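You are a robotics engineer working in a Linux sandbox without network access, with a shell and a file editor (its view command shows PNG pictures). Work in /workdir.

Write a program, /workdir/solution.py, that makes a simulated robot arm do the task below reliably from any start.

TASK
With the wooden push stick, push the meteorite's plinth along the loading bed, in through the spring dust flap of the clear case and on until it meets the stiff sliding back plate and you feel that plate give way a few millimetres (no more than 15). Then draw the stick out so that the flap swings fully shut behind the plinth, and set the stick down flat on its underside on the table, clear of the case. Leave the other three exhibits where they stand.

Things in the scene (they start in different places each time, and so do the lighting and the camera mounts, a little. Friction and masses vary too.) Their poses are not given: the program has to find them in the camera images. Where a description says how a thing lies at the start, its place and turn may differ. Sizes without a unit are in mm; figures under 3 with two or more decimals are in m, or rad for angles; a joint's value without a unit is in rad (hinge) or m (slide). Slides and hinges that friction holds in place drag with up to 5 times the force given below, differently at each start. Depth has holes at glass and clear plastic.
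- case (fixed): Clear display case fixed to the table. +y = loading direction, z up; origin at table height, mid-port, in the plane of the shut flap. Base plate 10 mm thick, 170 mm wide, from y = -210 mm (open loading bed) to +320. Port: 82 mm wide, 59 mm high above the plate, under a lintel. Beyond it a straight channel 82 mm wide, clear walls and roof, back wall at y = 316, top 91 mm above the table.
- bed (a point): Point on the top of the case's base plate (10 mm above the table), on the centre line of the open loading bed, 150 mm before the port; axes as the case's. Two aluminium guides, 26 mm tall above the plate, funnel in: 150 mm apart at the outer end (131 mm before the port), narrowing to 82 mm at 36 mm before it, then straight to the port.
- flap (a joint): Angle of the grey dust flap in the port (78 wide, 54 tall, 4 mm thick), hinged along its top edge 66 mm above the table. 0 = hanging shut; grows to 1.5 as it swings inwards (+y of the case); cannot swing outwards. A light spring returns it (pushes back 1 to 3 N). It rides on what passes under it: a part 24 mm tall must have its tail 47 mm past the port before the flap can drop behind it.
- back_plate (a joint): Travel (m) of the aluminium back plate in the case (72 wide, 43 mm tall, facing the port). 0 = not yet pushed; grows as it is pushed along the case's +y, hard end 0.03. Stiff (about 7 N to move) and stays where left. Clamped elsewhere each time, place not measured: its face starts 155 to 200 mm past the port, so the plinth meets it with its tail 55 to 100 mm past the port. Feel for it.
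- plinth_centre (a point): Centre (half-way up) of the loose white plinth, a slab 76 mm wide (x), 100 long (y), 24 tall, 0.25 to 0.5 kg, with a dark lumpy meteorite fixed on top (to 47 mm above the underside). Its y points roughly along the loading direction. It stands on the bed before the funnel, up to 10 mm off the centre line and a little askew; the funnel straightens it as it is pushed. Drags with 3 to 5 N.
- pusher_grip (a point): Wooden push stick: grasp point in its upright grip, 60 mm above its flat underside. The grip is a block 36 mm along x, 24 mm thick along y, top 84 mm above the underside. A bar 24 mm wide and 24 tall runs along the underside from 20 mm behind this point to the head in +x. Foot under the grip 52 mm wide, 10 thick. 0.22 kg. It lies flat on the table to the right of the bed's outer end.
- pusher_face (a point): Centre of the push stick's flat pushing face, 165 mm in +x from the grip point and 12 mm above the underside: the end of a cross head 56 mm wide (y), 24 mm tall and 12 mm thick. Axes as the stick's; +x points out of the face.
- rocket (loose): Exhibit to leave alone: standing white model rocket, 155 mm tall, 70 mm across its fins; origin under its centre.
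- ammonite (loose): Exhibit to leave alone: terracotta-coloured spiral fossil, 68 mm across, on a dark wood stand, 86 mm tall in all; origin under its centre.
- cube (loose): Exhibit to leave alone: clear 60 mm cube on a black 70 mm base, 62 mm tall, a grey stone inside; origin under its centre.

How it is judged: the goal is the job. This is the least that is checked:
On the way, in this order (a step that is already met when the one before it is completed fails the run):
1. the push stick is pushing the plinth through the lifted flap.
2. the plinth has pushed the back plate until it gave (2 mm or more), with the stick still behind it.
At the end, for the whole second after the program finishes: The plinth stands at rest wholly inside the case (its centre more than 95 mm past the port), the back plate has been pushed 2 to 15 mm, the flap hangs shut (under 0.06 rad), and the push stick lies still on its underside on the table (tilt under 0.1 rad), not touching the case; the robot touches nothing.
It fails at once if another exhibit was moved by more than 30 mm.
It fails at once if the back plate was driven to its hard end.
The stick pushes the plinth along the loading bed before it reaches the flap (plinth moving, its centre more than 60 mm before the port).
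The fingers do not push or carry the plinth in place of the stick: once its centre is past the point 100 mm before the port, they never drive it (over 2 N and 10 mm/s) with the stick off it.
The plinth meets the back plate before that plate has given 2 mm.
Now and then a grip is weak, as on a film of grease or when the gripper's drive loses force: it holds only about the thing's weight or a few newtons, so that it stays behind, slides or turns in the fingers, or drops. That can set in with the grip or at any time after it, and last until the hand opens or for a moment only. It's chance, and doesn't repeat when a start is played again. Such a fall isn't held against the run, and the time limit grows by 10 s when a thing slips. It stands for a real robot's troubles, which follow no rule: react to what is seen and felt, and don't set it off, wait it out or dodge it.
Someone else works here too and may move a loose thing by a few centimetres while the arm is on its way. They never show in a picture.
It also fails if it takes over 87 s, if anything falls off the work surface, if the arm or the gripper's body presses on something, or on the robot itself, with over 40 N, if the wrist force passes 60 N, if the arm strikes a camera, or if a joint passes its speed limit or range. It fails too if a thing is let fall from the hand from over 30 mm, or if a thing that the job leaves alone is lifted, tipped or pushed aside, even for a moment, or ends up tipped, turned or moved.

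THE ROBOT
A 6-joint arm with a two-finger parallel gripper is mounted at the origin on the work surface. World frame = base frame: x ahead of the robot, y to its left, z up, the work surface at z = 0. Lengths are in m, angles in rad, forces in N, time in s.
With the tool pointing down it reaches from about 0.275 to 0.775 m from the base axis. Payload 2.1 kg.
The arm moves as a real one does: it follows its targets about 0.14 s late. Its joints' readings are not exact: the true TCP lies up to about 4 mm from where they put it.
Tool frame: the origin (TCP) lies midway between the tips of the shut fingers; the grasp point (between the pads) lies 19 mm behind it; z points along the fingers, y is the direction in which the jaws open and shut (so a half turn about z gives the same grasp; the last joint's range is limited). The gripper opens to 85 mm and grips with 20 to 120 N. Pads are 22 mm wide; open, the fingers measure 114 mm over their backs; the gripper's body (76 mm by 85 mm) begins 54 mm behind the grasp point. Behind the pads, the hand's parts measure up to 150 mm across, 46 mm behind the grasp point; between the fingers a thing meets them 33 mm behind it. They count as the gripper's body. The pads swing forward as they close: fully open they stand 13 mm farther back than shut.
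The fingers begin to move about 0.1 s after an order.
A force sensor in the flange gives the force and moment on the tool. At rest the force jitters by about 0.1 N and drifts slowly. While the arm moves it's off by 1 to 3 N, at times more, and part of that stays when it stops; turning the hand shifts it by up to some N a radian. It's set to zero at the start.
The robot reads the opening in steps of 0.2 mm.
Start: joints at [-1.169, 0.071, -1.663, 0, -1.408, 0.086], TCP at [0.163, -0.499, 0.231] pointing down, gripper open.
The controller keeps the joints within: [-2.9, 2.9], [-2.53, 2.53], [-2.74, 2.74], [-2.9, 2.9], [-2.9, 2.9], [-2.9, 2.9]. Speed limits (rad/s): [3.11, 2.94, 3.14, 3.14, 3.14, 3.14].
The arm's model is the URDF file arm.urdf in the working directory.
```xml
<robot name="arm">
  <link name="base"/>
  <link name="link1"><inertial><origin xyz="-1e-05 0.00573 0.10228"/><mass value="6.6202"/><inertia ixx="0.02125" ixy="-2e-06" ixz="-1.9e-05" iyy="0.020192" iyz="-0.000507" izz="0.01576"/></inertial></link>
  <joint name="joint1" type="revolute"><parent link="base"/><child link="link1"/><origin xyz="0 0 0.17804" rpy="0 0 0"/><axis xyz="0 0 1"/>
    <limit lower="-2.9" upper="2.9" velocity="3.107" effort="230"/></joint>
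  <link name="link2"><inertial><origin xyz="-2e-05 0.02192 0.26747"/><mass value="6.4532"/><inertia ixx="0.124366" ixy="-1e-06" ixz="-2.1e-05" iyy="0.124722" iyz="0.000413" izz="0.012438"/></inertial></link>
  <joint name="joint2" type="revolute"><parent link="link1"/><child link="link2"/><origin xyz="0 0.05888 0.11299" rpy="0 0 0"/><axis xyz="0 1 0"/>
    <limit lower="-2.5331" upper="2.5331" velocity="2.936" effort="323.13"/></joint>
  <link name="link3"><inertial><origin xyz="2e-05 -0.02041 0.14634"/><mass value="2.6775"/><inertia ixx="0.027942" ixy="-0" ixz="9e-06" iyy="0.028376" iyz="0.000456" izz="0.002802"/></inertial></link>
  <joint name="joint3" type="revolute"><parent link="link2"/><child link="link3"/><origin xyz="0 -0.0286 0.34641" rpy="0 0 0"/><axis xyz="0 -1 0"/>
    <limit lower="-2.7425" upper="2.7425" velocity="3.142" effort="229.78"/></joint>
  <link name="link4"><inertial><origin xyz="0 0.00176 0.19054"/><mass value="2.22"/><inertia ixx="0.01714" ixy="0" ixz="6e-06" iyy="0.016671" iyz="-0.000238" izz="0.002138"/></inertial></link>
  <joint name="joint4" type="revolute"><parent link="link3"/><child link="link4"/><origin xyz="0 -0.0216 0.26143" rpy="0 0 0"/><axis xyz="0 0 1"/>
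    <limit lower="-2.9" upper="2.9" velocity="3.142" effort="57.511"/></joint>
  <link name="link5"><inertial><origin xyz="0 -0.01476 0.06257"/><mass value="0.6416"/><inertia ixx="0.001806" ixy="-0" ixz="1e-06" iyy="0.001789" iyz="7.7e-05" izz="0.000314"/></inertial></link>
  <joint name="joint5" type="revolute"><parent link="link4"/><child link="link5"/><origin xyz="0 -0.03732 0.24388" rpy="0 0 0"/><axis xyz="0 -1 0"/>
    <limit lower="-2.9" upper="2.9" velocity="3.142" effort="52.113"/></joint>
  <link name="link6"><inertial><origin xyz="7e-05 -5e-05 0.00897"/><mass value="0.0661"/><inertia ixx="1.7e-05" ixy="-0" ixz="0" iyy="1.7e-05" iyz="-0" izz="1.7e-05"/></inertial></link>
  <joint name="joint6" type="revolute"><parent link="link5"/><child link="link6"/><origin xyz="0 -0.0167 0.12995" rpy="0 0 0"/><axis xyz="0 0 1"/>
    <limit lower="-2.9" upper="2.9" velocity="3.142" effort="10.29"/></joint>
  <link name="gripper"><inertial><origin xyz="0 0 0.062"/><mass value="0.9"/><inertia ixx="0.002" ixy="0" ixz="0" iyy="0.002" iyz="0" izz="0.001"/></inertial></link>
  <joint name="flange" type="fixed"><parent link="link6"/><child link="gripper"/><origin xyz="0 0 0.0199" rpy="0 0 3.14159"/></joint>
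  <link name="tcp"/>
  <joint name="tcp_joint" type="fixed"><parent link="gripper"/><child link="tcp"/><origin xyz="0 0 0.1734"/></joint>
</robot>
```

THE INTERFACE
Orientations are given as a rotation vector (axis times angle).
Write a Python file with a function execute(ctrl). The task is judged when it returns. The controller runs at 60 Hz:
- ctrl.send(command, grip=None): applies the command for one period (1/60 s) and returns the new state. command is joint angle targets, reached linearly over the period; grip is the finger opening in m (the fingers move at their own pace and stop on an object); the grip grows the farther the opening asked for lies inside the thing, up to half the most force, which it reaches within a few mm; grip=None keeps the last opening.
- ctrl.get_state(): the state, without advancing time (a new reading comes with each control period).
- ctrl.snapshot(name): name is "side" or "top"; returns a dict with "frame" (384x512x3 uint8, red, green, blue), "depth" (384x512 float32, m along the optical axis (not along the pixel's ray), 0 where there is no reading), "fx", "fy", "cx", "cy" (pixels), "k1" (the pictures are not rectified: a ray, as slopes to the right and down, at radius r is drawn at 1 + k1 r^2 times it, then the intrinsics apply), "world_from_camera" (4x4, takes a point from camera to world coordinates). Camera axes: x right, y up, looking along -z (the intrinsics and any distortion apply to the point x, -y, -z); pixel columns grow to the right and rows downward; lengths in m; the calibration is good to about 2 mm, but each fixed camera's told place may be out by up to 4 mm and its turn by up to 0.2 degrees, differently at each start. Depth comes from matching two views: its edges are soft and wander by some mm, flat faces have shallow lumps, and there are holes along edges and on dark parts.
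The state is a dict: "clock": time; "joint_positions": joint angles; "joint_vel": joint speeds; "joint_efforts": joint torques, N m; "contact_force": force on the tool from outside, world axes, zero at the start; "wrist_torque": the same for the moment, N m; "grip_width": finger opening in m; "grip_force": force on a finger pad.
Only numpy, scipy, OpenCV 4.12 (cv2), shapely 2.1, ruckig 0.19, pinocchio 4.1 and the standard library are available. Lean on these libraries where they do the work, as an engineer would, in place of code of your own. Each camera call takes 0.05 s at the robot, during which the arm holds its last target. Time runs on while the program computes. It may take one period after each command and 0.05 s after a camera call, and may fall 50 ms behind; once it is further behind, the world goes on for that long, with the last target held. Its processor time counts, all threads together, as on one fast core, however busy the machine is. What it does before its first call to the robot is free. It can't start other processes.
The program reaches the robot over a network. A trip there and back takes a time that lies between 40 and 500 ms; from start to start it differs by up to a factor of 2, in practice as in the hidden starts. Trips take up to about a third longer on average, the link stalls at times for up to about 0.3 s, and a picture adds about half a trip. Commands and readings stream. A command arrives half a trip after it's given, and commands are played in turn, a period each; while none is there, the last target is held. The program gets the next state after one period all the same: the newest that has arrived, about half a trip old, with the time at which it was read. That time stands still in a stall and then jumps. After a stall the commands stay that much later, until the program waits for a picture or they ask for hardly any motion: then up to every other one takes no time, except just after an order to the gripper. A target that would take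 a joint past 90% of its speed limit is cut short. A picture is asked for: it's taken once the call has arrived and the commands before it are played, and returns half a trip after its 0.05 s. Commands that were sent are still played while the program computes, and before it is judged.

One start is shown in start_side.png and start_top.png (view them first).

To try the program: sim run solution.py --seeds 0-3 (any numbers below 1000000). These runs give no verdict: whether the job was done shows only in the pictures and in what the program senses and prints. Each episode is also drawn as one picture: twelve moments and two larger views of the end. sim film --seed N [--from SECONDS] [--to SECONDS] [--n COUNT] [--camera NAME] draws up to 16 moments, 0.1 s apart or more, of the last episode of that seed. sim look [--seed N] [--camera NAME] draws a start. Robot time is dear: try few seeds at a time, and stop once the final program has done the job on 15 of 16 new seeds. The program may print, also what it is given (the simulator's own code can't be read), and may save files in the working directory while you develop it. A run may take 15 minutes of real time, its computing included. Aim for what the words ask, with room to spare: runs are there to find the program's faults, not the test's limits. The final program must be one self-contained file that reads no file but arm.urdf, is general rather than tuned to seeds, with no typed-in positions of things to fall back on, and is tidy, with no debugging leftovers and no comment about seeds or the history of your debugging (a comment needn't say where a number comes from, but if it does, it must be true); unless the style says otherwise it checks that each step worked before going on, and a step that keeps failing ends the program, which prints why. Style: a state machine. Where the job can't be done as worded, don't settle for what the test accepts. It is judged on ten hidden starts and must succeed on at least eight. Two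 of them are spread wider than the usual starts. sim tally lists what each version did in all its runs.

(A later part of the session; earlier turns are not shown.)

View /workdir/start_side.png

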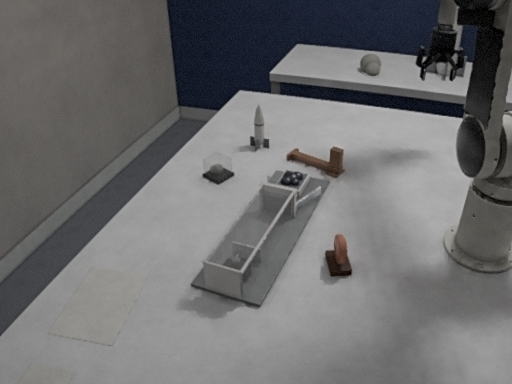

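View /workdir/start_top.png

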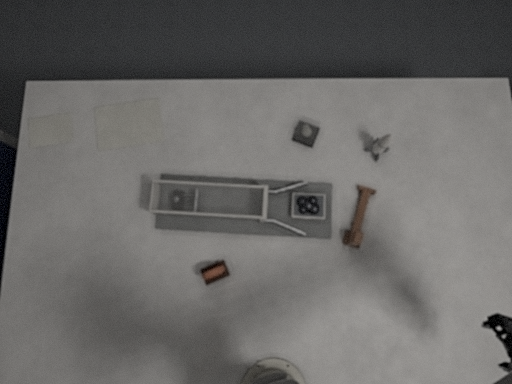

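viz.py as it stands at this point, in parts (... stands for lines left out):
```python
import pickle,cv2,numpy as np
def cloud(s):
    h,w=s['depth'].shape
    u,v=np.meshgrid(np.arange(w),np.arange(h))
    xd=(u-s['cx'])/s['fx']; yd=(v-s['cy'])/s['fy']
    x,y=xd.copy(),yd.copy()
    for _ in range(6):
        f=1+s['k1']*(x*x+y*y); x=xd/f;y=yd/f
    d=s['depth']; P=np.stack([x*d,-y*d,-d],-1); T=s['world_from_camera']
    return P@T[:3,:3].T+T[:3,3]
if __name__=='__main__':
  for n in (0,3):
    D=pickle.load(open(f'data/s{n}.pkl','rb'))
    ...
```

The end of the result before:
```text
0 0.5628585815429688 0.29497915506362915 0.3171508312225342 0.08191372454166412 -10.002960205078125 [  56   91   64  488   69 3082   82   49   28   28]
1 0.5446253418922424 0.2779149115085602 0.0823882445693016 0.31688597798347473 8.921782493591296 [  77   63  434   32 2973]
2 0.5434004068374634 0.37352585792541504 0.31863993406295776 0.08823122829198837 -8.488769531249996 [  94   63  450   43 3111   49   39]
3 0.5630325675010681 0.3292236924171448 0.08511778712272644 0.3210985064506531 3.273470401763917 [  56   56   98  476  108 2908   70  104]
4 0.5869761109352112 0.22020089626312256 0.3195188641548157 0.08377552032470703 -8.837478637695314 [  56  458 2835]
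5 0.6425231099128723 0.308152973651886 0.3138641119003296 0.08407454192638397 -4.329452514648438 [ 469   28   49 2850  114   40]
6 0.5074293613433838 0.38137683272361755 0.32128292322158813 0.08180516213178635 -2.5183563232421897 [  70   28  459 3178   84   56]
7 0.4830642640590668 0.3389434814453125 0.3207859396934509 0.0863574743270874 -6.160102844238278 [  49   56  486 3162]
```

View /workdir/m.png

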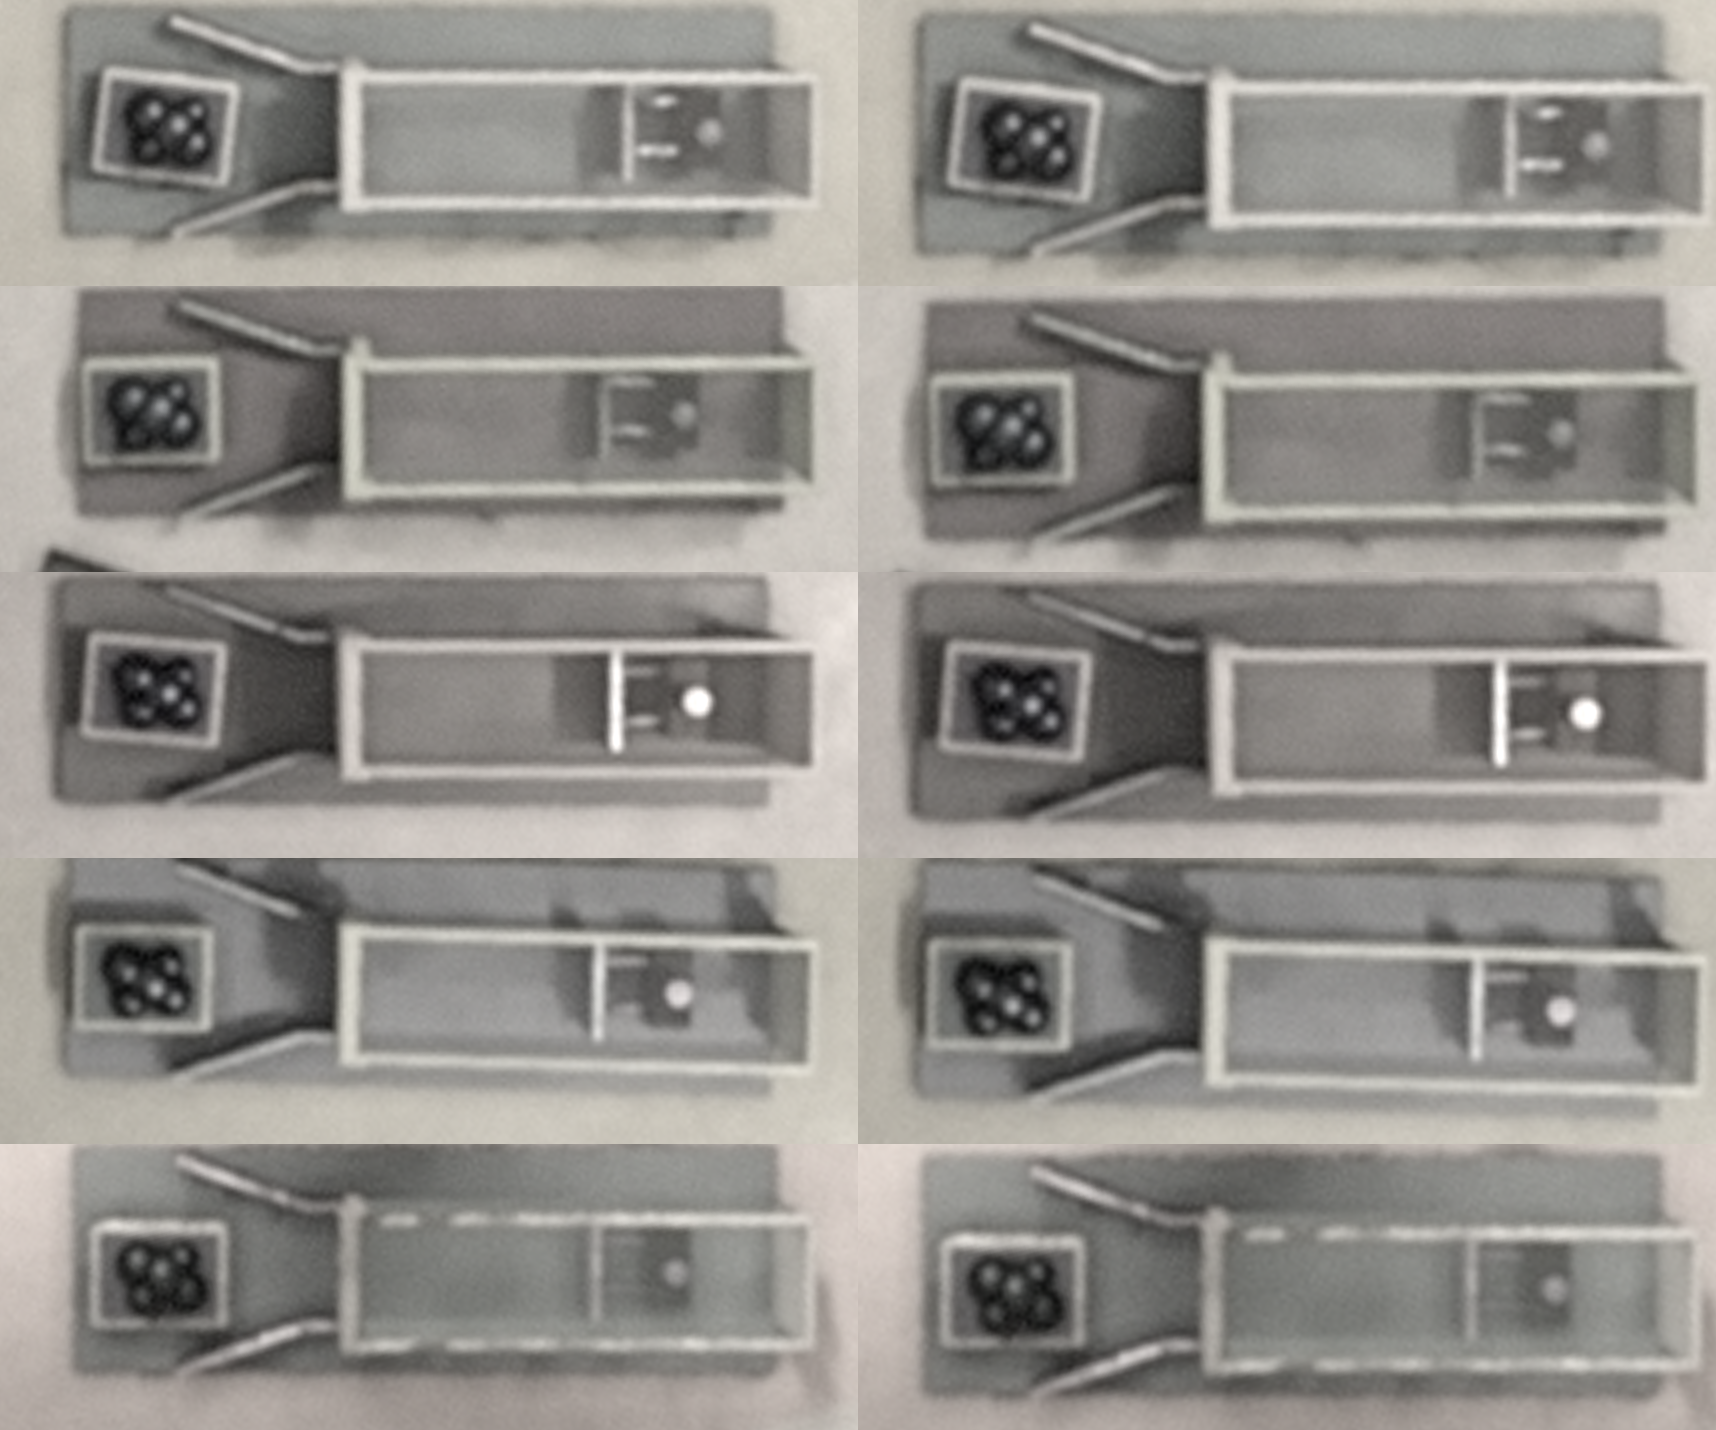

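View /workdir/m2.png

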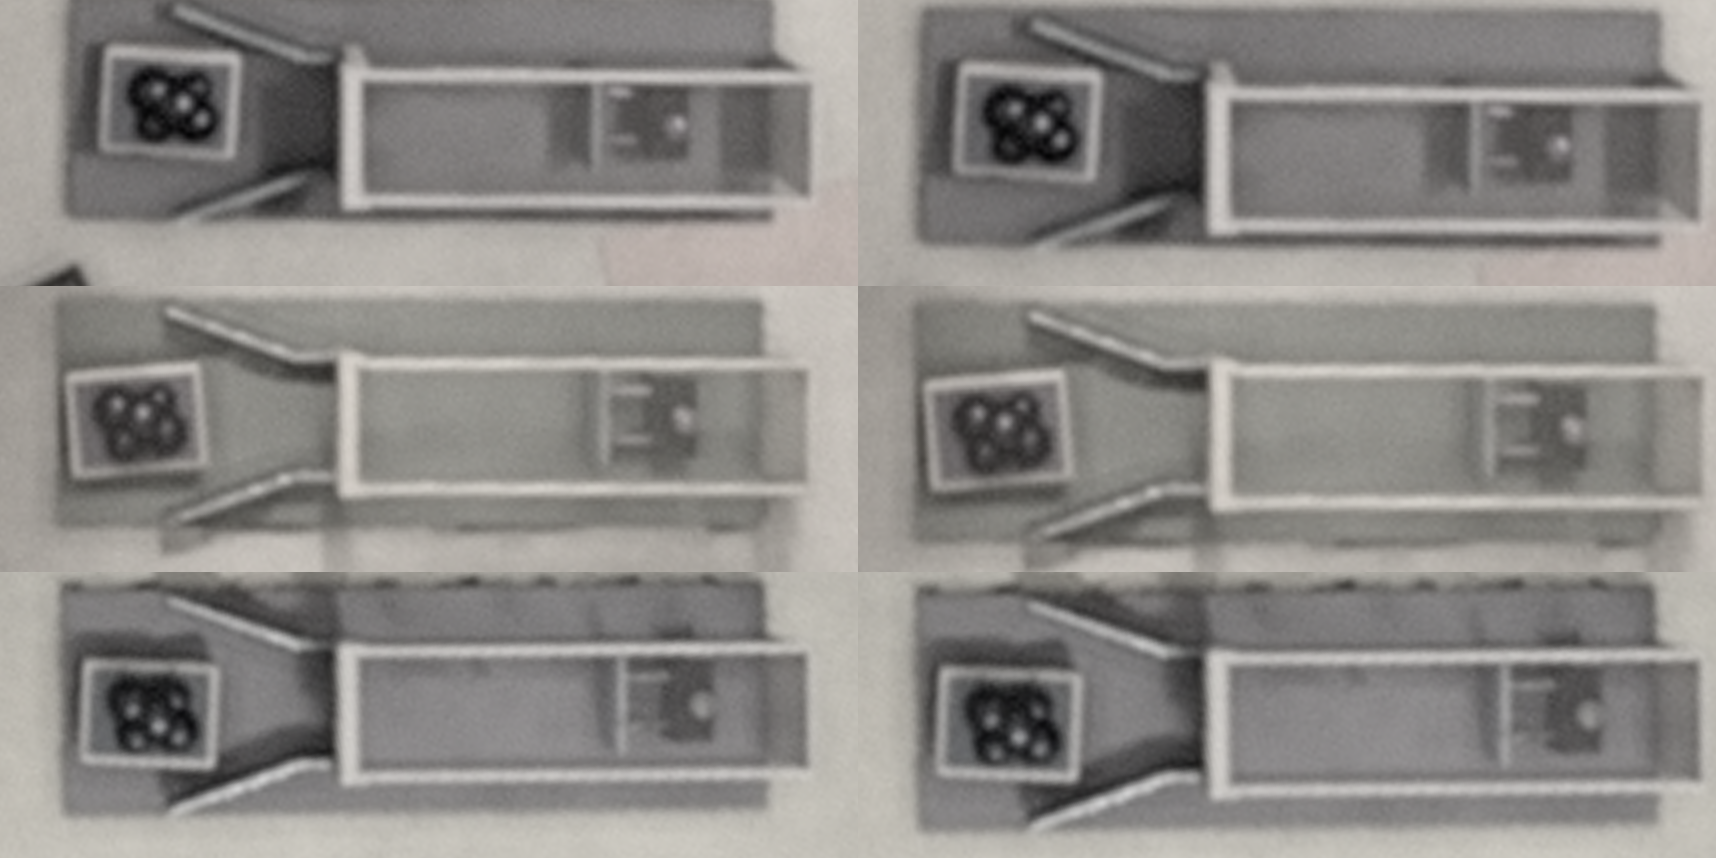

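```bash
cd /workdir; cat > per.py <<'E'
import cv2
import numpy as np
import pinocchio as pin
import ruckig
import shapely
from scipy import ndimage, optimize

cv2.setNumThreads(1)

# ---------------------------------------------------------------- geometry (m)
BED_TOP = 0.010
BED_END = -0.210
CASE_TOP = 0.091
GUIDE_TOP = 0.036
PLINTH_TOP = 0.034
PLINTH_LENGTH = 0.100
PLATE_TOP = 0.053
GRIP_HEIGHT = 0.060
GRIP_THICKNESS = 0.024
REACH = 0.165  # from the stick's grip point to its face

# The stick's frame has its origin at the grip point. Boxes: (x0, x1, half width, z0, z1).
STICK_BOXES = [(-0.018, 0.018, 0.012, -0.060, 0.024),   # grip
               (-0.020, 0.153, 0.012, -0.060, -0.036),  # bar
               (0.153, 0.165, 0.028, -0.060, -0.036),   # head
               (-0.020, 0.020, 0.026, -0.060, -0.050)]  # foot
STICK_CORNERS = np.array([[(x, y, z) for x in (x0, x1) for y in (-w, w) for z in (z0, z1)]
                          for x0, x1, w, z0, z1 in STICK_BOXES])
FACE = np.array([REACH, 0.0, -GRIP_HEIGHT])  # middle of the face's lower edge


def pose(x=0.0, y=0.0, z=0.0, yaw=0.0, pitch=0.0):
    """4x4 pose; a positive pitch dips the x axis."""
    T = np.eye(4)
    T[:3, :3] = pin.rpy.rpyToMatrix(0.0, float(pitch), float(yaw))
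    T[:3, 3] = x, y, z
    return T


def apply(T, points):
    return np.asarray(points) @ T[:3, :3].T + T[:3, 3]


def inverse(T):
    return np.linalg.inv(T)


def yaw_of(T):
    return np.arctan2(T[1, 0], T[0, 0])


def pitch_of(T):
    return -np.arcsin(T[2, 0])


def wrap(angle):
    return (angle + np.pi) % (2 * np.pi) - np.pi


def along(*segments, step=0.004):
    return np.vstack([np.linspace(a, b, int(np.linalg.norm(np.subtract(b, a)) / step) + 2)
                      for a, b in segments])


# Centre lines of the parts that show as thin bright lines from above.
CASE_LINES = along(*[[(s * 0.044, 0.015, CASE_TOP), (s * 0.044, 0.310, CASE_TOP)] for s in (-1, 1)],
                   *[[(s * 0.046, -0.042, GUIDE_TOP), (s * 0.076, -0.126, GUIDE_TOP)] for s in (-1, 1)],
                   *[[(-0.036, y, CASE_TOP), (0.036, y, CASE_TOP)] for y in (-0.002, 0.319)])
PLINTH_LINES = along(*[[(s * 0.035, -0.043, PLINTH_TOP), (s * 0.035, 0.043, PLINTH_TOP)] for s in (-1, 1)],
                     *[[(-0.031, s * 0.047, PLINTH_TOP), (0.031, s * 0.047, PLINTH_TOP)] for s in (-1, 1)])
METEORITE = np.array([(x, y, 0.048) for x in np.linspace(-0.018, 0.018, 5) for y in np.linspace(-0.022, 0.022, 5)])


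# ---------------------------------------------------------------- vision
class View:
    """The mean of some pictures from one camera, with its calibration."""

    def __init__(self, shots, shift=(0.0, 0.0, 0.0)):
        shot = shots[-1]
        self.rgb = np.mean([s["frame"] for s in shots], axis=0, dtype=np.float32)
        self.grey = self.rgb.mean(axis=2)
        self.depth = shot["depth"]
        self.focal = np.array([shot["fx"], shot["fy"]])
        self.centre = np.array([shot["cx"], shot["cy"]])
        self.k1 = shot["k1"]
        self.rotation = np.array(shot["world_from_camera"])[:3, :3] * [1, -1, -1]
        self.origin = np.array(shot["world_from_camera"])[:3, 3] + shift

    def project(self, points):
        local = (points - self.origin) @ self.rotation
        slope = local[..., :2] / local[..., 2:]
        return slope * (1 + self.k1 * (slope ** 2).sum(-1, keepdims=True)) * self.focal + self.centre

    def rays(self, pixels):
        drawn = slope = (pixels - self.centre) / self.focal
        for _ in range(4):
            slope = drawn / (1 + self.k1 * (slope ** 2).sum(-1, keepdims=True))
        return slope @ self.rotation[:, :2].T + self.rotation[:, 2]

    def on_plane(self, pixels, z):
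        rays = self.rays(pixels)
        return self.origin + rays * (z - self.origin[2]) / rays[..., 2:]

    def cloud(self, pixels):
        """World points behind whole-numbered pixels that have a depth reading."""
        depth = self.depth[pixels[:, 1], pixels[:, 0]]
        return (self.origin + self.rays(pixels) * depth[:, None])[depth > 0]

    def sample(self, image, points):
        uv = self.project(points)
        return ndimage.map_coordinates(image, [uv[..., 1], uv[..., 0]], order=1, mode="nearest")

    def ridges(self):
        """Strength of thin bright lines, with the shading divided out."""
        log = np.log(self.grey + 10)
        return np.tanh(8 * (cv2.GaussianBlur(log, (0, 0), 0.9) - cv2.GaussianBlur(log, (0, 0), 2.2)))

    def wood(self):
        """How much redder than blue each pixel is, relative to the table's colour."""
        balanced = self.rgb / np.median(self.rgb[190:340:3, 100:420:3], axis=(0, 1))
        balanced = cv2.GaussianBlur(balanced.astype(np.float32), (0, 0), 0.6)
        return (balanced[..., 0] - balanced[..., 2]) / (balanced.sum(axis=2) + 0.3)


def blobs(mask, least):
    """The (column, row) pixels of each connected region of at least `least` pixels, largest first."""
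    count, labels, stats, _ = cv2.connectedComponentsWithStats(mask.astype(np.uint8))
    big = [i for i in np.argsort(-stats[:, cv2.CC_STAT_AREA]) if i and stats[i, cv2.CC_STAT_AREA] >= least]
    return [np.argwhere(labels == i)[:, ::-1] for i in big]


def long_axis(points):
    """Centre, heading, length and width of the smallest rectangle round the points."""
    centre, (a, b), degrees = cv2.minAreaRect(points[:, :2].astype(np.float32))
    return np.array(centre), np.radians(degrees) + (np.pi / 2 if a < b else 0), max(a, b), min(a, b)


def best_placement(score, frame, xs, ys, yaws):
    """Grid search, then refinement, of a planar pose within `frame`. Returns the pose and its score.

    score(place) rates placements; place(points) gives the points' world positions in each.
    """
    def rate(trials):
        x, y, yaw = np.atleast_2d(trials).T[..., None]
        c, s = np.cos(yaw), np.sin(yaw)
        return score(lambda p: apply(frame, np.stack(
            [x + c * p[:, 0] - s * p[:, 1], y + s * p[:, 0] + c * p[:, 1], 0 * x + p[:, 2]], axis=-1)))

    grid = np.stack(np.meshgrid(xs, ys, yaws), axis=-1).reshape(-1, 3)
    start = grid[np.argmax(rate(grid))]
    simplex = np.vstack([start, start + np.diag([0.002, 0.002, 0.015])])
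    fit = optimize.minimize(lambda p: -rate(p)[0], start, method="Nelder-Mead",
                            options=dict(initial_simplex=simplex, xatol=2e-4, fatol=1e-3))
    return frame @ pose(fit.x[0], fit.x[1], 0, fit.x[2]), -fit.fun


def find_case(top):
    """The case's frame: its clear roof leaves a long hole in the depth, its white rim gives the exact pose."""
    ridges = top.ridges()
    holes = cv2.morphologyEx((top.depth == 0).astype(np.uint8), cv2.MORPH_OPEN, np.ones((7, 7)))
    found = []
    for pixels in blobs(holes, 1200):
        centre, heading, length, width = long_axis(top.on_plane(pixels, CASE_TOP))
        if 0.24 < length < 0.40 and width < 0.14:
            for yaw in (heading - np.pi / 2, heading + np.pi / 2):
                found.append(best_placement(
                    lambda place: top.sample(ridges, place(CASE_LINES)).mean(axis=-1),
                    pose(*centre, 0, yaw) @ pose(y=-0.16),
                    np.linspace(-0.009, 0.009, 7), np.linspace(-0.02, 0.02, 11), np.linspace(-0.045, 0.045, 7)))
    case, score = max(found, key=lambda f: f[1], default=(None, 0))
    print('case',[round(f[1],2) for f in found])
    return case if score > 0.3 else None


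def find_plinth(top, case):
    """The plinth's pose in the case's frame: a white rim round the dark meteorite."""
    ridges = top.ridges()
    dark = 1 - cv2.GaussianBlur(top.grey, (0, 0), 1.5) / np.median(top.grey[190:340, 100:420])

    def score(place):
        return top.sample(ridges, place(PLINTH_LINES)).mean(axis=-1) + 0.5 * top.sample(dark, place(METEORITE)).mean(axis=-1)

    spots = np.array([(x, y, 0) for x in np.arange(-0.048, 0.05, 0.006) for y in np.arange(-0.23, 0.19, 0.006)])
    x, y, _ = spots[np.argmax(top.sample(dark, apply(case, spots[:, None] + METEORITE)).mean(axis=-1))]
    plinth, rating = best_placement(score, case @ pose(x, y), np.linspace(-0.012, 0.012, 7),
                                    np.linspace(-0.016, 0.016, 9), np.linspace(-0.35, 0.35, 11))
    print('plinth',round(rating,2))
    return inverse(case) @ plinth if rating > 0.6 else None


def stick_outline(view, stick):
    return shapely.union_all(shapely.convex_hull(shapely.multipoints(view.project(apply(stick, STICK_CORNERS)))))


def wood_edges(view, stick, margin):
    """Sub-pixel points on the edge of the wood near where `stick` would show, except against the dark hand."""
    outline = stick_outline(view, stick)
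    low = np.clip(np.array(outline.bounds[:2]) - margin - 3, 0, None).astype(int)
    high = (np.array(outline.bounds[2:]) + margin + 4).astype(int)
    window = np.s_[low[1]:max(high[1], 0), low[0]:max(high[0], 0)]
    wood = view.wood()[window]
    if min(wood.shape) < 4:
        return np.zeros((0, 2))
    fine = cv2.resize(wood, None, fx=4, fy=4, interpolation=cv2.INTER_CUBIC) > WOOD_LEVEL
    contours, _ = cv2.findContours(fine.astype(np.uint8), cv2.RETR_LIST, cv2.CHAIN_APPROX_NONE)
    points = np.vstack([np.zeros((0, 2))] + [c[::5, 0] for c in contours if len(c) > 40])
    points = (points + 0.5) / 4 - 0.5 + low
    darkest = cv2.erode(view.rgb[..., 0], np.ones((5, 5)))
    lit = ndimage.map_coordinates(darkest, points.T[::-1], order=0) > 0.3 * np.median(view.grey[190:340, 100:420])
    return points[lit & (shapely.distance(outline, shapely.points(points)) < margin)]


WOOD_LEVEL = 0.075


def fit_stick(views, guess, free, margin=10):
    """Fit the stick's outline to the wood seen in the views.

    `free` picks the values of (x, y, z, yaw, pitch), in the guess's own frame, that may change.
    Returns the pose and, per view, the share of its outline that was seen.
    """
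    edges = [wood_edges(view, guess, margin) for view in views]
    units = np.array([0.003, 0.003, 0.003, 0.02, 0.02])

    def placed(values):
        change = np.zeros(5)
        change[list(free)] = values
        return guess @ pose(*change * units)

    def misses(values):
        result = []
        for view, points in zip(views, edges):
            outline = stick_outline(view, placed(values))
            inside = shapely.contains_xy(outline, *points.T)
            result.append(shapely.distance(outline.boundary, shapely.points(points)) * np.where(inside, -1, 1))
        return result

    values = np.zeros(len(free))
    if sum(map(len, edges)) < 30:
        return guess, [0.0] * len(views)
    for scale in (3.0, 0.7):
        values = optimize.least_squares(lambda v: np.concatenate(misses(v) + [0.3 * v]), values, loss="cauchy",
                                        f_scale=scale, xtol=1e-2, ftol=1e-3, max_nfev=12).x
    stick = placed(values)
    print('   miss',[(round(np.median(m),2),round(np.median(np.abs(m)),2),len(m)) for m in misses(values) if len(m)])
    return stick, [1.25 * np.sum(np.abs(m) < 1.2) / stick_outline(view, stick).length
                   for view, m in zip(views, misses(values))]


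def find_stick(top):
    """The pose of the stick, taken to lie flat on the table, from the top view alone."""
    found = []
    for pixels in blobs(top.wood() > WOOD_LEVEL, 150):
        centre, heading, length, _ = long_axis(top.on_plane(pixels, 0.02))
        if 0.14 < length < 0.32:
            for yaw in (heading, heading + np.pi):
                stick, seen = fit_stick([top], pose(*centre, GRIP_HEIGHT, yaw) @ pose(x=-0.07), (0, 1, 3))
                found.append((stick, seen[0]))
    print('stick',[round(f[1],2) for f in found])
    stick, seen = max(found, key=lambda f: f[1], default=(None, 0))
    return stick if seen > 0.5 else None
E
cat > t1.py <<'E'
from per import *
import pickle,time
rows=[];prof=[]
for n in range(8):
    D=pickle.load(open(f'data/s{n}.pkl','rb')); top=View(D['top'][:2]); side=View(D['side'][:1])
    t=time.process_time(); case=find_case(top); t1=time.process_time(); pl=find_plinth(top,case); t2=time.process_time(); st=find_stick(top); t3=time.process_time()
    s2,seen=fit_stick([side],st,(0,1,3)); s3,_=fit_stick([top,side],st,(0,1,2,3,4))
    f=lambda T:np.round(np.r_[T[:3,3]*1000,np.degrees([yaw_of(T),pitch_of(T)])],1)
    print(n,'case',f(case),'pl',f(pl),'st',f(st),f(inverse(case)@st),'\n side',f(inverse(st)@s2),seen,'both',f(inverse(st)@s3),np.round([t1-t,t2-t1,t3-t2],2))
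    r=[]
    for v,s in((top,st),(side,s2)):
        o=np.array(stick_outline(v,s).exterior.coords); c=(o.min(0)+o.max(0))/2; lo=(c-45).astype(int)
        for im in (cv2.convertScaleAbs(v.rgb[...,::-1],alpha=1.5),cv2.applyColorMap(np.clip(v.wood()*1000,0,255).astype(np.uint8),cv2.COLORMAP_TURBO)):
            im=cv2.resize(im[lo[1]:lo[1]+90,lo[0]:lo[0]+90],None,fx=5,fy=5,interpolation=cv2.INTER_CUBIC)
            cv2.polylines(im,[np.round((o-lo+.5)*5-.5).astype(np.int32)],True,(255,255,255),1); r.append(im)
    rows.append(np.hstack(r))
    ys=np.arange(-.23,.335,.0005)
    def pr(xs,z): return top.sample(top.grey,apply(case,np.array([[(x,y,z) for x in xs] for y in ys]))).mean(1)
    a=pr(np.linspace(-.025,.025,9),.091); b=pr(np.r_[np.linspace(-.075,-.06,5)],.01)
    ga=np.gradient(ndimage.gaussian_filter1d(a,2)); gb=np.gradient(ndimage.gaussian_filter1d(b,2))
    w=lambda g,lo,hi:round(1000*ys[np.argmax(np.where((ys>lo)&(ys<hi),g,-1e9))],1)
    print('  lintel',w(ga,-.02,.02),w(-ga,-.02,.02),'base',w(-gb,-.225,-.19),w(gb,.3,.335))
cv2.imwrite('m.png',np.vstack(rows[:4]))
E
OMP_NUM_THREADS=1 python3 t1.py
```

View /workdir/m.png

```text
case [np.float64(0.73), np.float64(0.58)]
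plinth 1.2
   miss [(np.float64(-0.53), np.float64(0.54), 118)]
   miss [(np.float64(-0.46), np.float64(0.75), 118)]
stick [np.float64(0.66), np.float64(0.5)]
   miss [(np.float64(-0.52), np.float64(0.52), 130)]
   miss [(np.float64(-0.5), np.float64(0.51), 118), (np.float64(-0.61), np.float64(0.61), 130)]
0 case [533.2 138.9   0.  -10.1  -0. ] pl [   0.4 -134.8    0.    -6.7   -0. ] st [ 471.4 -281.4   60.     8.8   -0. ] [  12.7 -424.7   60.    18.9   -0. ] 
 side [-5.5  4.8  0.   1.3 -0. ] [np.float64(0.5731738027392083)] both [-5.1 -3.6 -9.3  1.2 -2.3] [0.07 0.04 0.08]
  lintel -13.5 1.5 base -213.0 323.0
case [np.float64(0.76), np.float64(0.61)]
plinth 1.15
   miss [(np.float64(-0.74), np.float64(0.74), 111)]
   miss [(np.float64(-0.58), np.float64(1.14), 111)]
stick [np.float64(0.59), np.float64(0.39)]
   miss [(np.float64(-0.75), np.float64(0.75), 129)]
   miss [(np.float64(-0.73), np.float64(0.73), 111), (np.float64(-0.76), np.float64(0.77), 129)]
1 case [568.4 122.1   0.    9.3  -0. ] pl [  -0.  -151.8    0.     1.4   -0. ] st [ 503.9 -281.2   60.    18.    -0. ] [-129.2 -387.4   60.     8.6   -0. ] 
 side [ 4.7 -6.   0.  -0.7 -0. ] [np.float64(0.7621068379412369)] both [ 2.4 -0.6 -0.3  0.5 -1.7] [0.06 0.03 0.08]
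  lintel -13.0 1.0 base -209.0 321.5
case [np.float64(0.74), np.float64(0.59)]
plinth 1.25
   miss [(np.float64(-0.45), np.float64(0.46), 111)]
   miss [(np.float64(-0.45), np.float64(0.65), 111)]
stick [np.float64(0.67), np.float64(0.52)]
   miss [(np.float64(-0.73), np.float64(0.73), 129)]
   miss [(np.float64(-0.4), np.float64(0.41), 111), (np.float64(-0.6), np.float64(0.6), 129)]
2 case [515.9 217.6   0.   -8.5  -0. ] pl [  -5.1 -142.     0.    -4.6   -0. ] st [ 457.1 -295.9   60.    20.2   -0. ] [  17.9 -516.5   60.    28.7   -0. ] 
 side [ 1.9  7.8  0.  -2.4 -0. ] [np.float64(0.7737871875547897)] both [ 0.5 -1.6 -5.9 -0.4  0.2] [0.06 0.03 0.07]
  lintel -14.5 0.5 base -217.5 321.5
case [np.float64(0.73), np.float64(0.56)]
plinth 1.15
   miss [(np.float64(-0.73), np.float64(0.73), 118)]
   miss [(np.float64(-0.72), np.float64(1.67), 118)]
stick [np.float64(0.44), np.float64(0.34)]
Traceback (most recent call last):
  File "/workdir/t1.py", line 7, in <module>
    s2,seen=fit_stick([side],st,(0,1,3)); s3,_=fit_stick([top,side],st,(0,1,2,3,4))
            ~~~~~~~~~^^^^^^^^^^^^^^^^^^^
  File "/workdir/per.py", line 222, in fit_stick
    edges = [wood_edges(view, guess, margin) for view in views]
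             ~~~~~~~~~~^^^^^^^^^^^^^^^^^^^^^
  File "/workdir/per.py", line 197, in wood_edges
    outline = stick_outline(view, stick)
  File "/workdir/per.py", line 192, in stick_outline
    return shapely.union_all(shapely.convex_hull(shapely.multipoints(view.project(apply(stick, STICK_CORNERS)))))
                                                                                  ~~~~~^^^^^^^^^^^^^^^^^^^^^^
  File "/workdir/per.py", line 41, in apply
    return np.asarray(points) @ T[:3, :3].T + T[:3, 3]
                                ~^^^^^^^^
TypeError: 'NoneType' object is not subscriptable
```

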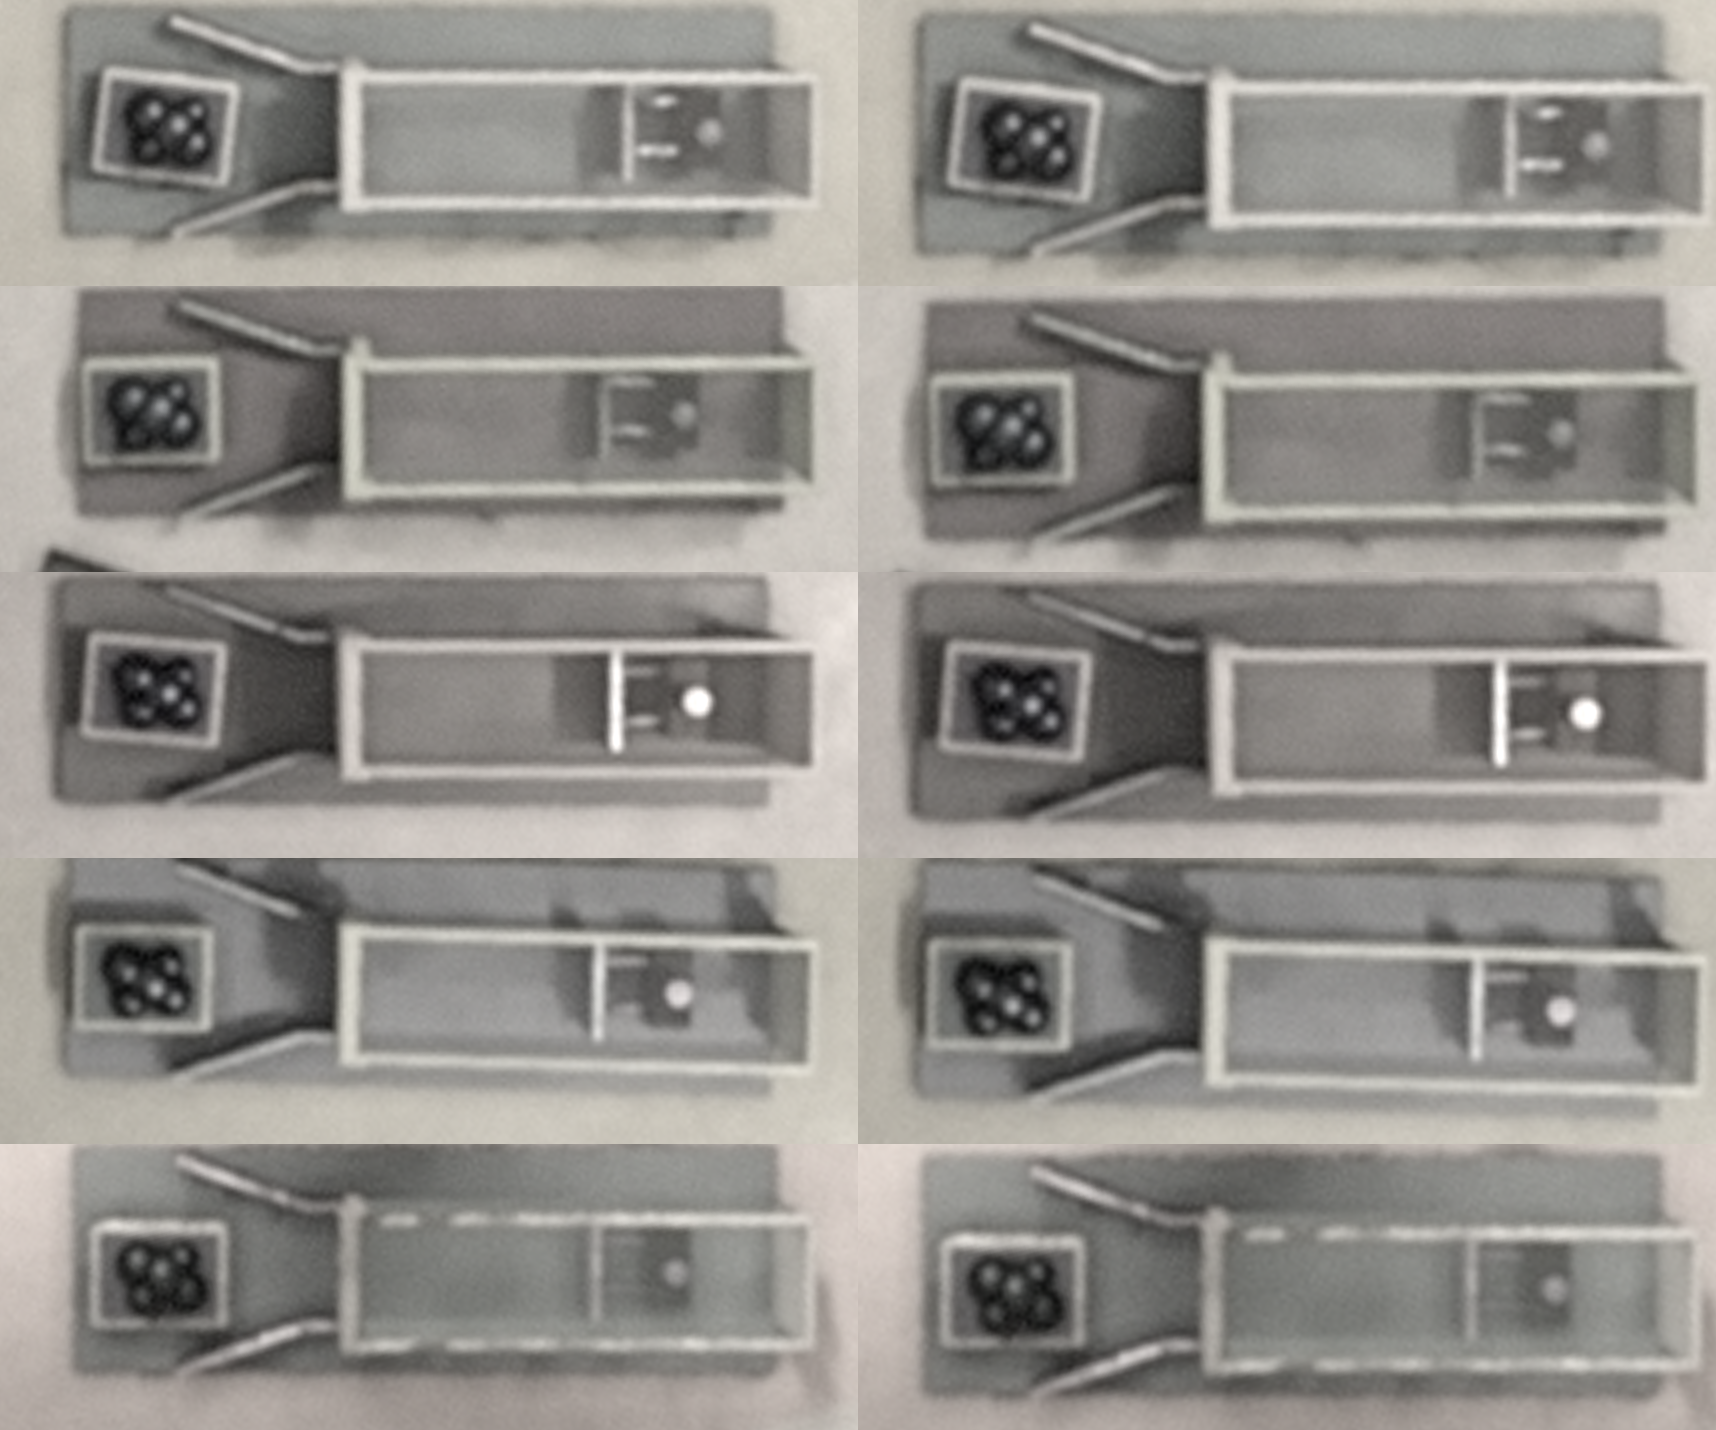

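```bash
cd /workdir; python3 - <<'E'
s=open('per.py').read()
s=s.replace("""    if min(wood.shape) < 4:
        return np.zeros((0, 2))
    fine = cv2.resize(wood, None, fx=4, fy=4, interpolation=cv2.INTER_CUBIC) > WOOD_LEVEL
""","""    if np.sum(wood > WOOD_LEVEL) < 20:
        return np.zeros((0, 2))
    level = 0.3 * np.percentile(wood[wood > WOOD_LEVEL], 70)
    fine = cv2.resize(wood, None, fx=4, fy=4, interpolation=cv2.INTER_CUBIC) > level
""").replace("WOOD_LEVEL = 0.075","WOOD_LEVEL = 0.05").replace("(-0.002, 0.319)","(-0.005, 0.319)")
s=s.replace("round(f[1],2)","round(float(f[1]),2)").replace("round(np.median(m),2),round(np.median(np.abs(m)),2)","round(float(np.median(m)),2),round(float(np.median(np.abs(m))),2)")
open('per.py','w').write(s)
E
OMP_NUM_THREADS=1 python3 t1.py
```

View /workdir/m.png

```text
case [0.75, 0.59]
plinth 1.2
   miss [(0.36, 0.45, 124)]
   miss [(0.44, 1.07, 124)]
stick [0.74, 0.48]
   miss [(-0.1, 0.15, 134)]
   miss [(0.43, 0.8, 124), (-0.05, 0.19, 134)]
0 case [533.4 139.8   0.  -10.1  -0. ] pl [   0.4 -135.7    0.    -6.7   -0. ] st [ 470.  -280.9   60.     9.1   -0. ] [  11.1 -425.3   60.    19.2   -0. ] 
 side [-5.2  8.3  0.   0.2 -0. ] [np.float64(0.8920563667193748)] both [-3.5 -2.2 -6.   0.7 -0.5] [0.06 0.03 0.07]
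  lintel -14.5 1.0 base -214.0 322.0
case [0.77, 0.62]
plinth 1.15
   miss [(0.29, 0.37, 117)]
   miss [(0.38, 0.55, 117)]
stick [0.81, 0.52]
   miss [(0.12, 0.17, 133)]
   miss [(0.3, 0.4, 117), (0.05, 0.19, 133)]
1 case [568.2 123.2   0.    9.3  -0. ] pl [ 1.000e-01 -1.529e+02  0.000e+00  1.400e+00 -0.000e+00] st [ 505.  -278.5   60.    17.1   -0. ] [-127.5 -386.1   60.     7.8   -0. ] 
 side [ 1.7 -7.3  0.   0.7 -0. ] [np.float64(0.9040150458970048)] both [ 1.8  1.7  5.3 -0.6  1.1] [0.05 0.02 0.06]
  lintel -14.0 0.0 base -210.0 320.0
case [0.77, 0.61]
plinth 1.25
   miss [(0.45, 0.52, 115)]
   miss [(0.57, 0.76, 115)]
stick [0.74, 0.53]
   miss [(-0.07, 0.14, 132)]
   miss [(0.49, 0.55, 115), (-0.03, 0.14, 132)]
2 case [516.1 218.8   0.   -8.5  -0. ] pl [  -5.  -143.2    0.    -4.5   -0. ] st [ 456.4 -293.8   60.    18.8   -0. ] [  17.  -515.7   60.    27.3   -0. ] 
 side [ 2.2  5.4  0.   0.6 -0. ] [np.float64(0.89620128612004)] both [ 1.2 -1.3 -3.7  0.1  0.4] [0.04 0.02 0.05]
  lintel -15.5 -0.5 base -218.5 320.5
case [0.74, 0.58]
plinth 1.15
   miss [(0.33, 0.45, 126)]
   miss [(0.41, 0.6, 126)]
stick [0.81, 0.58]
   miss [(-0.21, 0.23, 134)]
   miss [(0.31, 0.41, 126), (-0.23, 0.25, 134)]
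3 case [567.9 170.1   0.    1.7  -0. ] pl [   4.6 -152.     0.     0.9   -0. ] st [ 372.9 -265.2   60.     9.6   -0. ] [-207.5 -429.4   60.     7.9   -0. ] 
 side [-0.3 -3.6  0.   0.8 -0. ] [np.float64(0.8868159166672737)] both [-0.1  0.4  2.1 -0.   0.4] [0.04 0.02 0.05]
  lintel -14.0 0.5 base -215.5 321.0
case [0.64, 0.47]
plinth 1.19
   miss [(-0.3, 0.69, 126)]
   miss [(-0.29, 0.36, 126)]
stick [0.57, 0.87, 0.0, 0.0]
   miss [(-0.28, 0.28, 126)]
   miss [(-0.3, 0.37, 126), (-0.31, 0.32, 126)]
4 case [558.7  61.8   0.   -8.8  -0. ] pl [   7.7 -141.2    0.    -0.    -0. ] st [ 438.8 -351.8   60.    -4.8   -0. ] [ -55.1 -427.1   60.     4.    -0. ] 
 side [-0.4 -2.4  0.   0.7 -0. ] [np.float64(0.8967833606517543)] both [-0.6 -0.2  0.5  0.3 -0.2] [0.04 0.02 0.06]
  lintel -12.0 1.5 base -208.0 322.5
case [0.78, 0.63]
plinth 1.23
   miss [(0.24, 0.45, 124)]
   miss [(0.34, 0.57, 124)]
stick [0.83, 0.54]
   miss [(-0.21, 0.24, 126)]
   miss [(0.31, 0.46, 124), (-0.17, 0.19, 126)]
5 case [626.8 151.3   0.   -4.5  -0. ] pl [ -10.  -134.4    0.    -3.4   -0. ] st [ 4.269e+02 -3.266e+02  6.000e+01  3.000e-01 -0.000e+00] [-161.4 -492.3   60.     4.8   -0. ] 
 side [ 1.9  4.2  0.   1.1 -0. ] [np.float64(0.875831377163771)] both [ 2.3 -1.1 -3.1 -0.1  0.6] [0.05 0.02 0.06]
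  lintel -14.5 1.5 base -211.5 320.0
case [0.68, 0.53]
plinth 1.09
   miss [(0.37, 0.46, 119)]
   miss [(0.45, 0.63, 119)]
stick [0.78, 0.56]
   miss [(-0.28, 0.28, 137)]
   miss [(0.32, 0.46, 119), (-0.28, 0.28, 137)]
6 case [498.3 221.5   0.   -2.5  -0. ] pl [   4.1 -151.1    0.     3.8   -0. ] st [ 416.4 -281.6   60.    27.3   -0. ] [ -59.6 -506.3   60.    29.8   -0. ] 
 side [-0.8 -0.5  0.   0.3 -0. ] [np.float64(0.9033450948019849)] both [-0.2  0.1  0.3 -0.   0.2] [0.05 0.03 0.07]
  lintel -12.5 0.5 base -212.5 320.0
case [0.78, 0.6]
plinth 1.2
   miss [(-0.19, 0.25, 127)]
   miss [(-0.21, 0.36, 127)]
stick [0.82, 0.58]
   miss [(-0.19, 0.21, 141)]
   miss [(-0.19, 0.24, 127), (-0.17, 0.2, 141)]
7 case [465.4 179.8   0.   -5.7  -0. ] pl [   5.7 -144.4    0.    -2.9   -0. ] st [ 381.2 -231.2   60.     7.6   -0. ] [ -43.3 -417.3   60.    13.3   -0. ] 
 side [ 0.6  2.2  0.  -0.  -0. ] [np.float64(0.9040473018610208)] both [ 0.5 -0.3 -1.5 -0.1  0.1] [0.06 0.03 0.05]
  lintel -14.0 0.5 base -211.5 320.0
```

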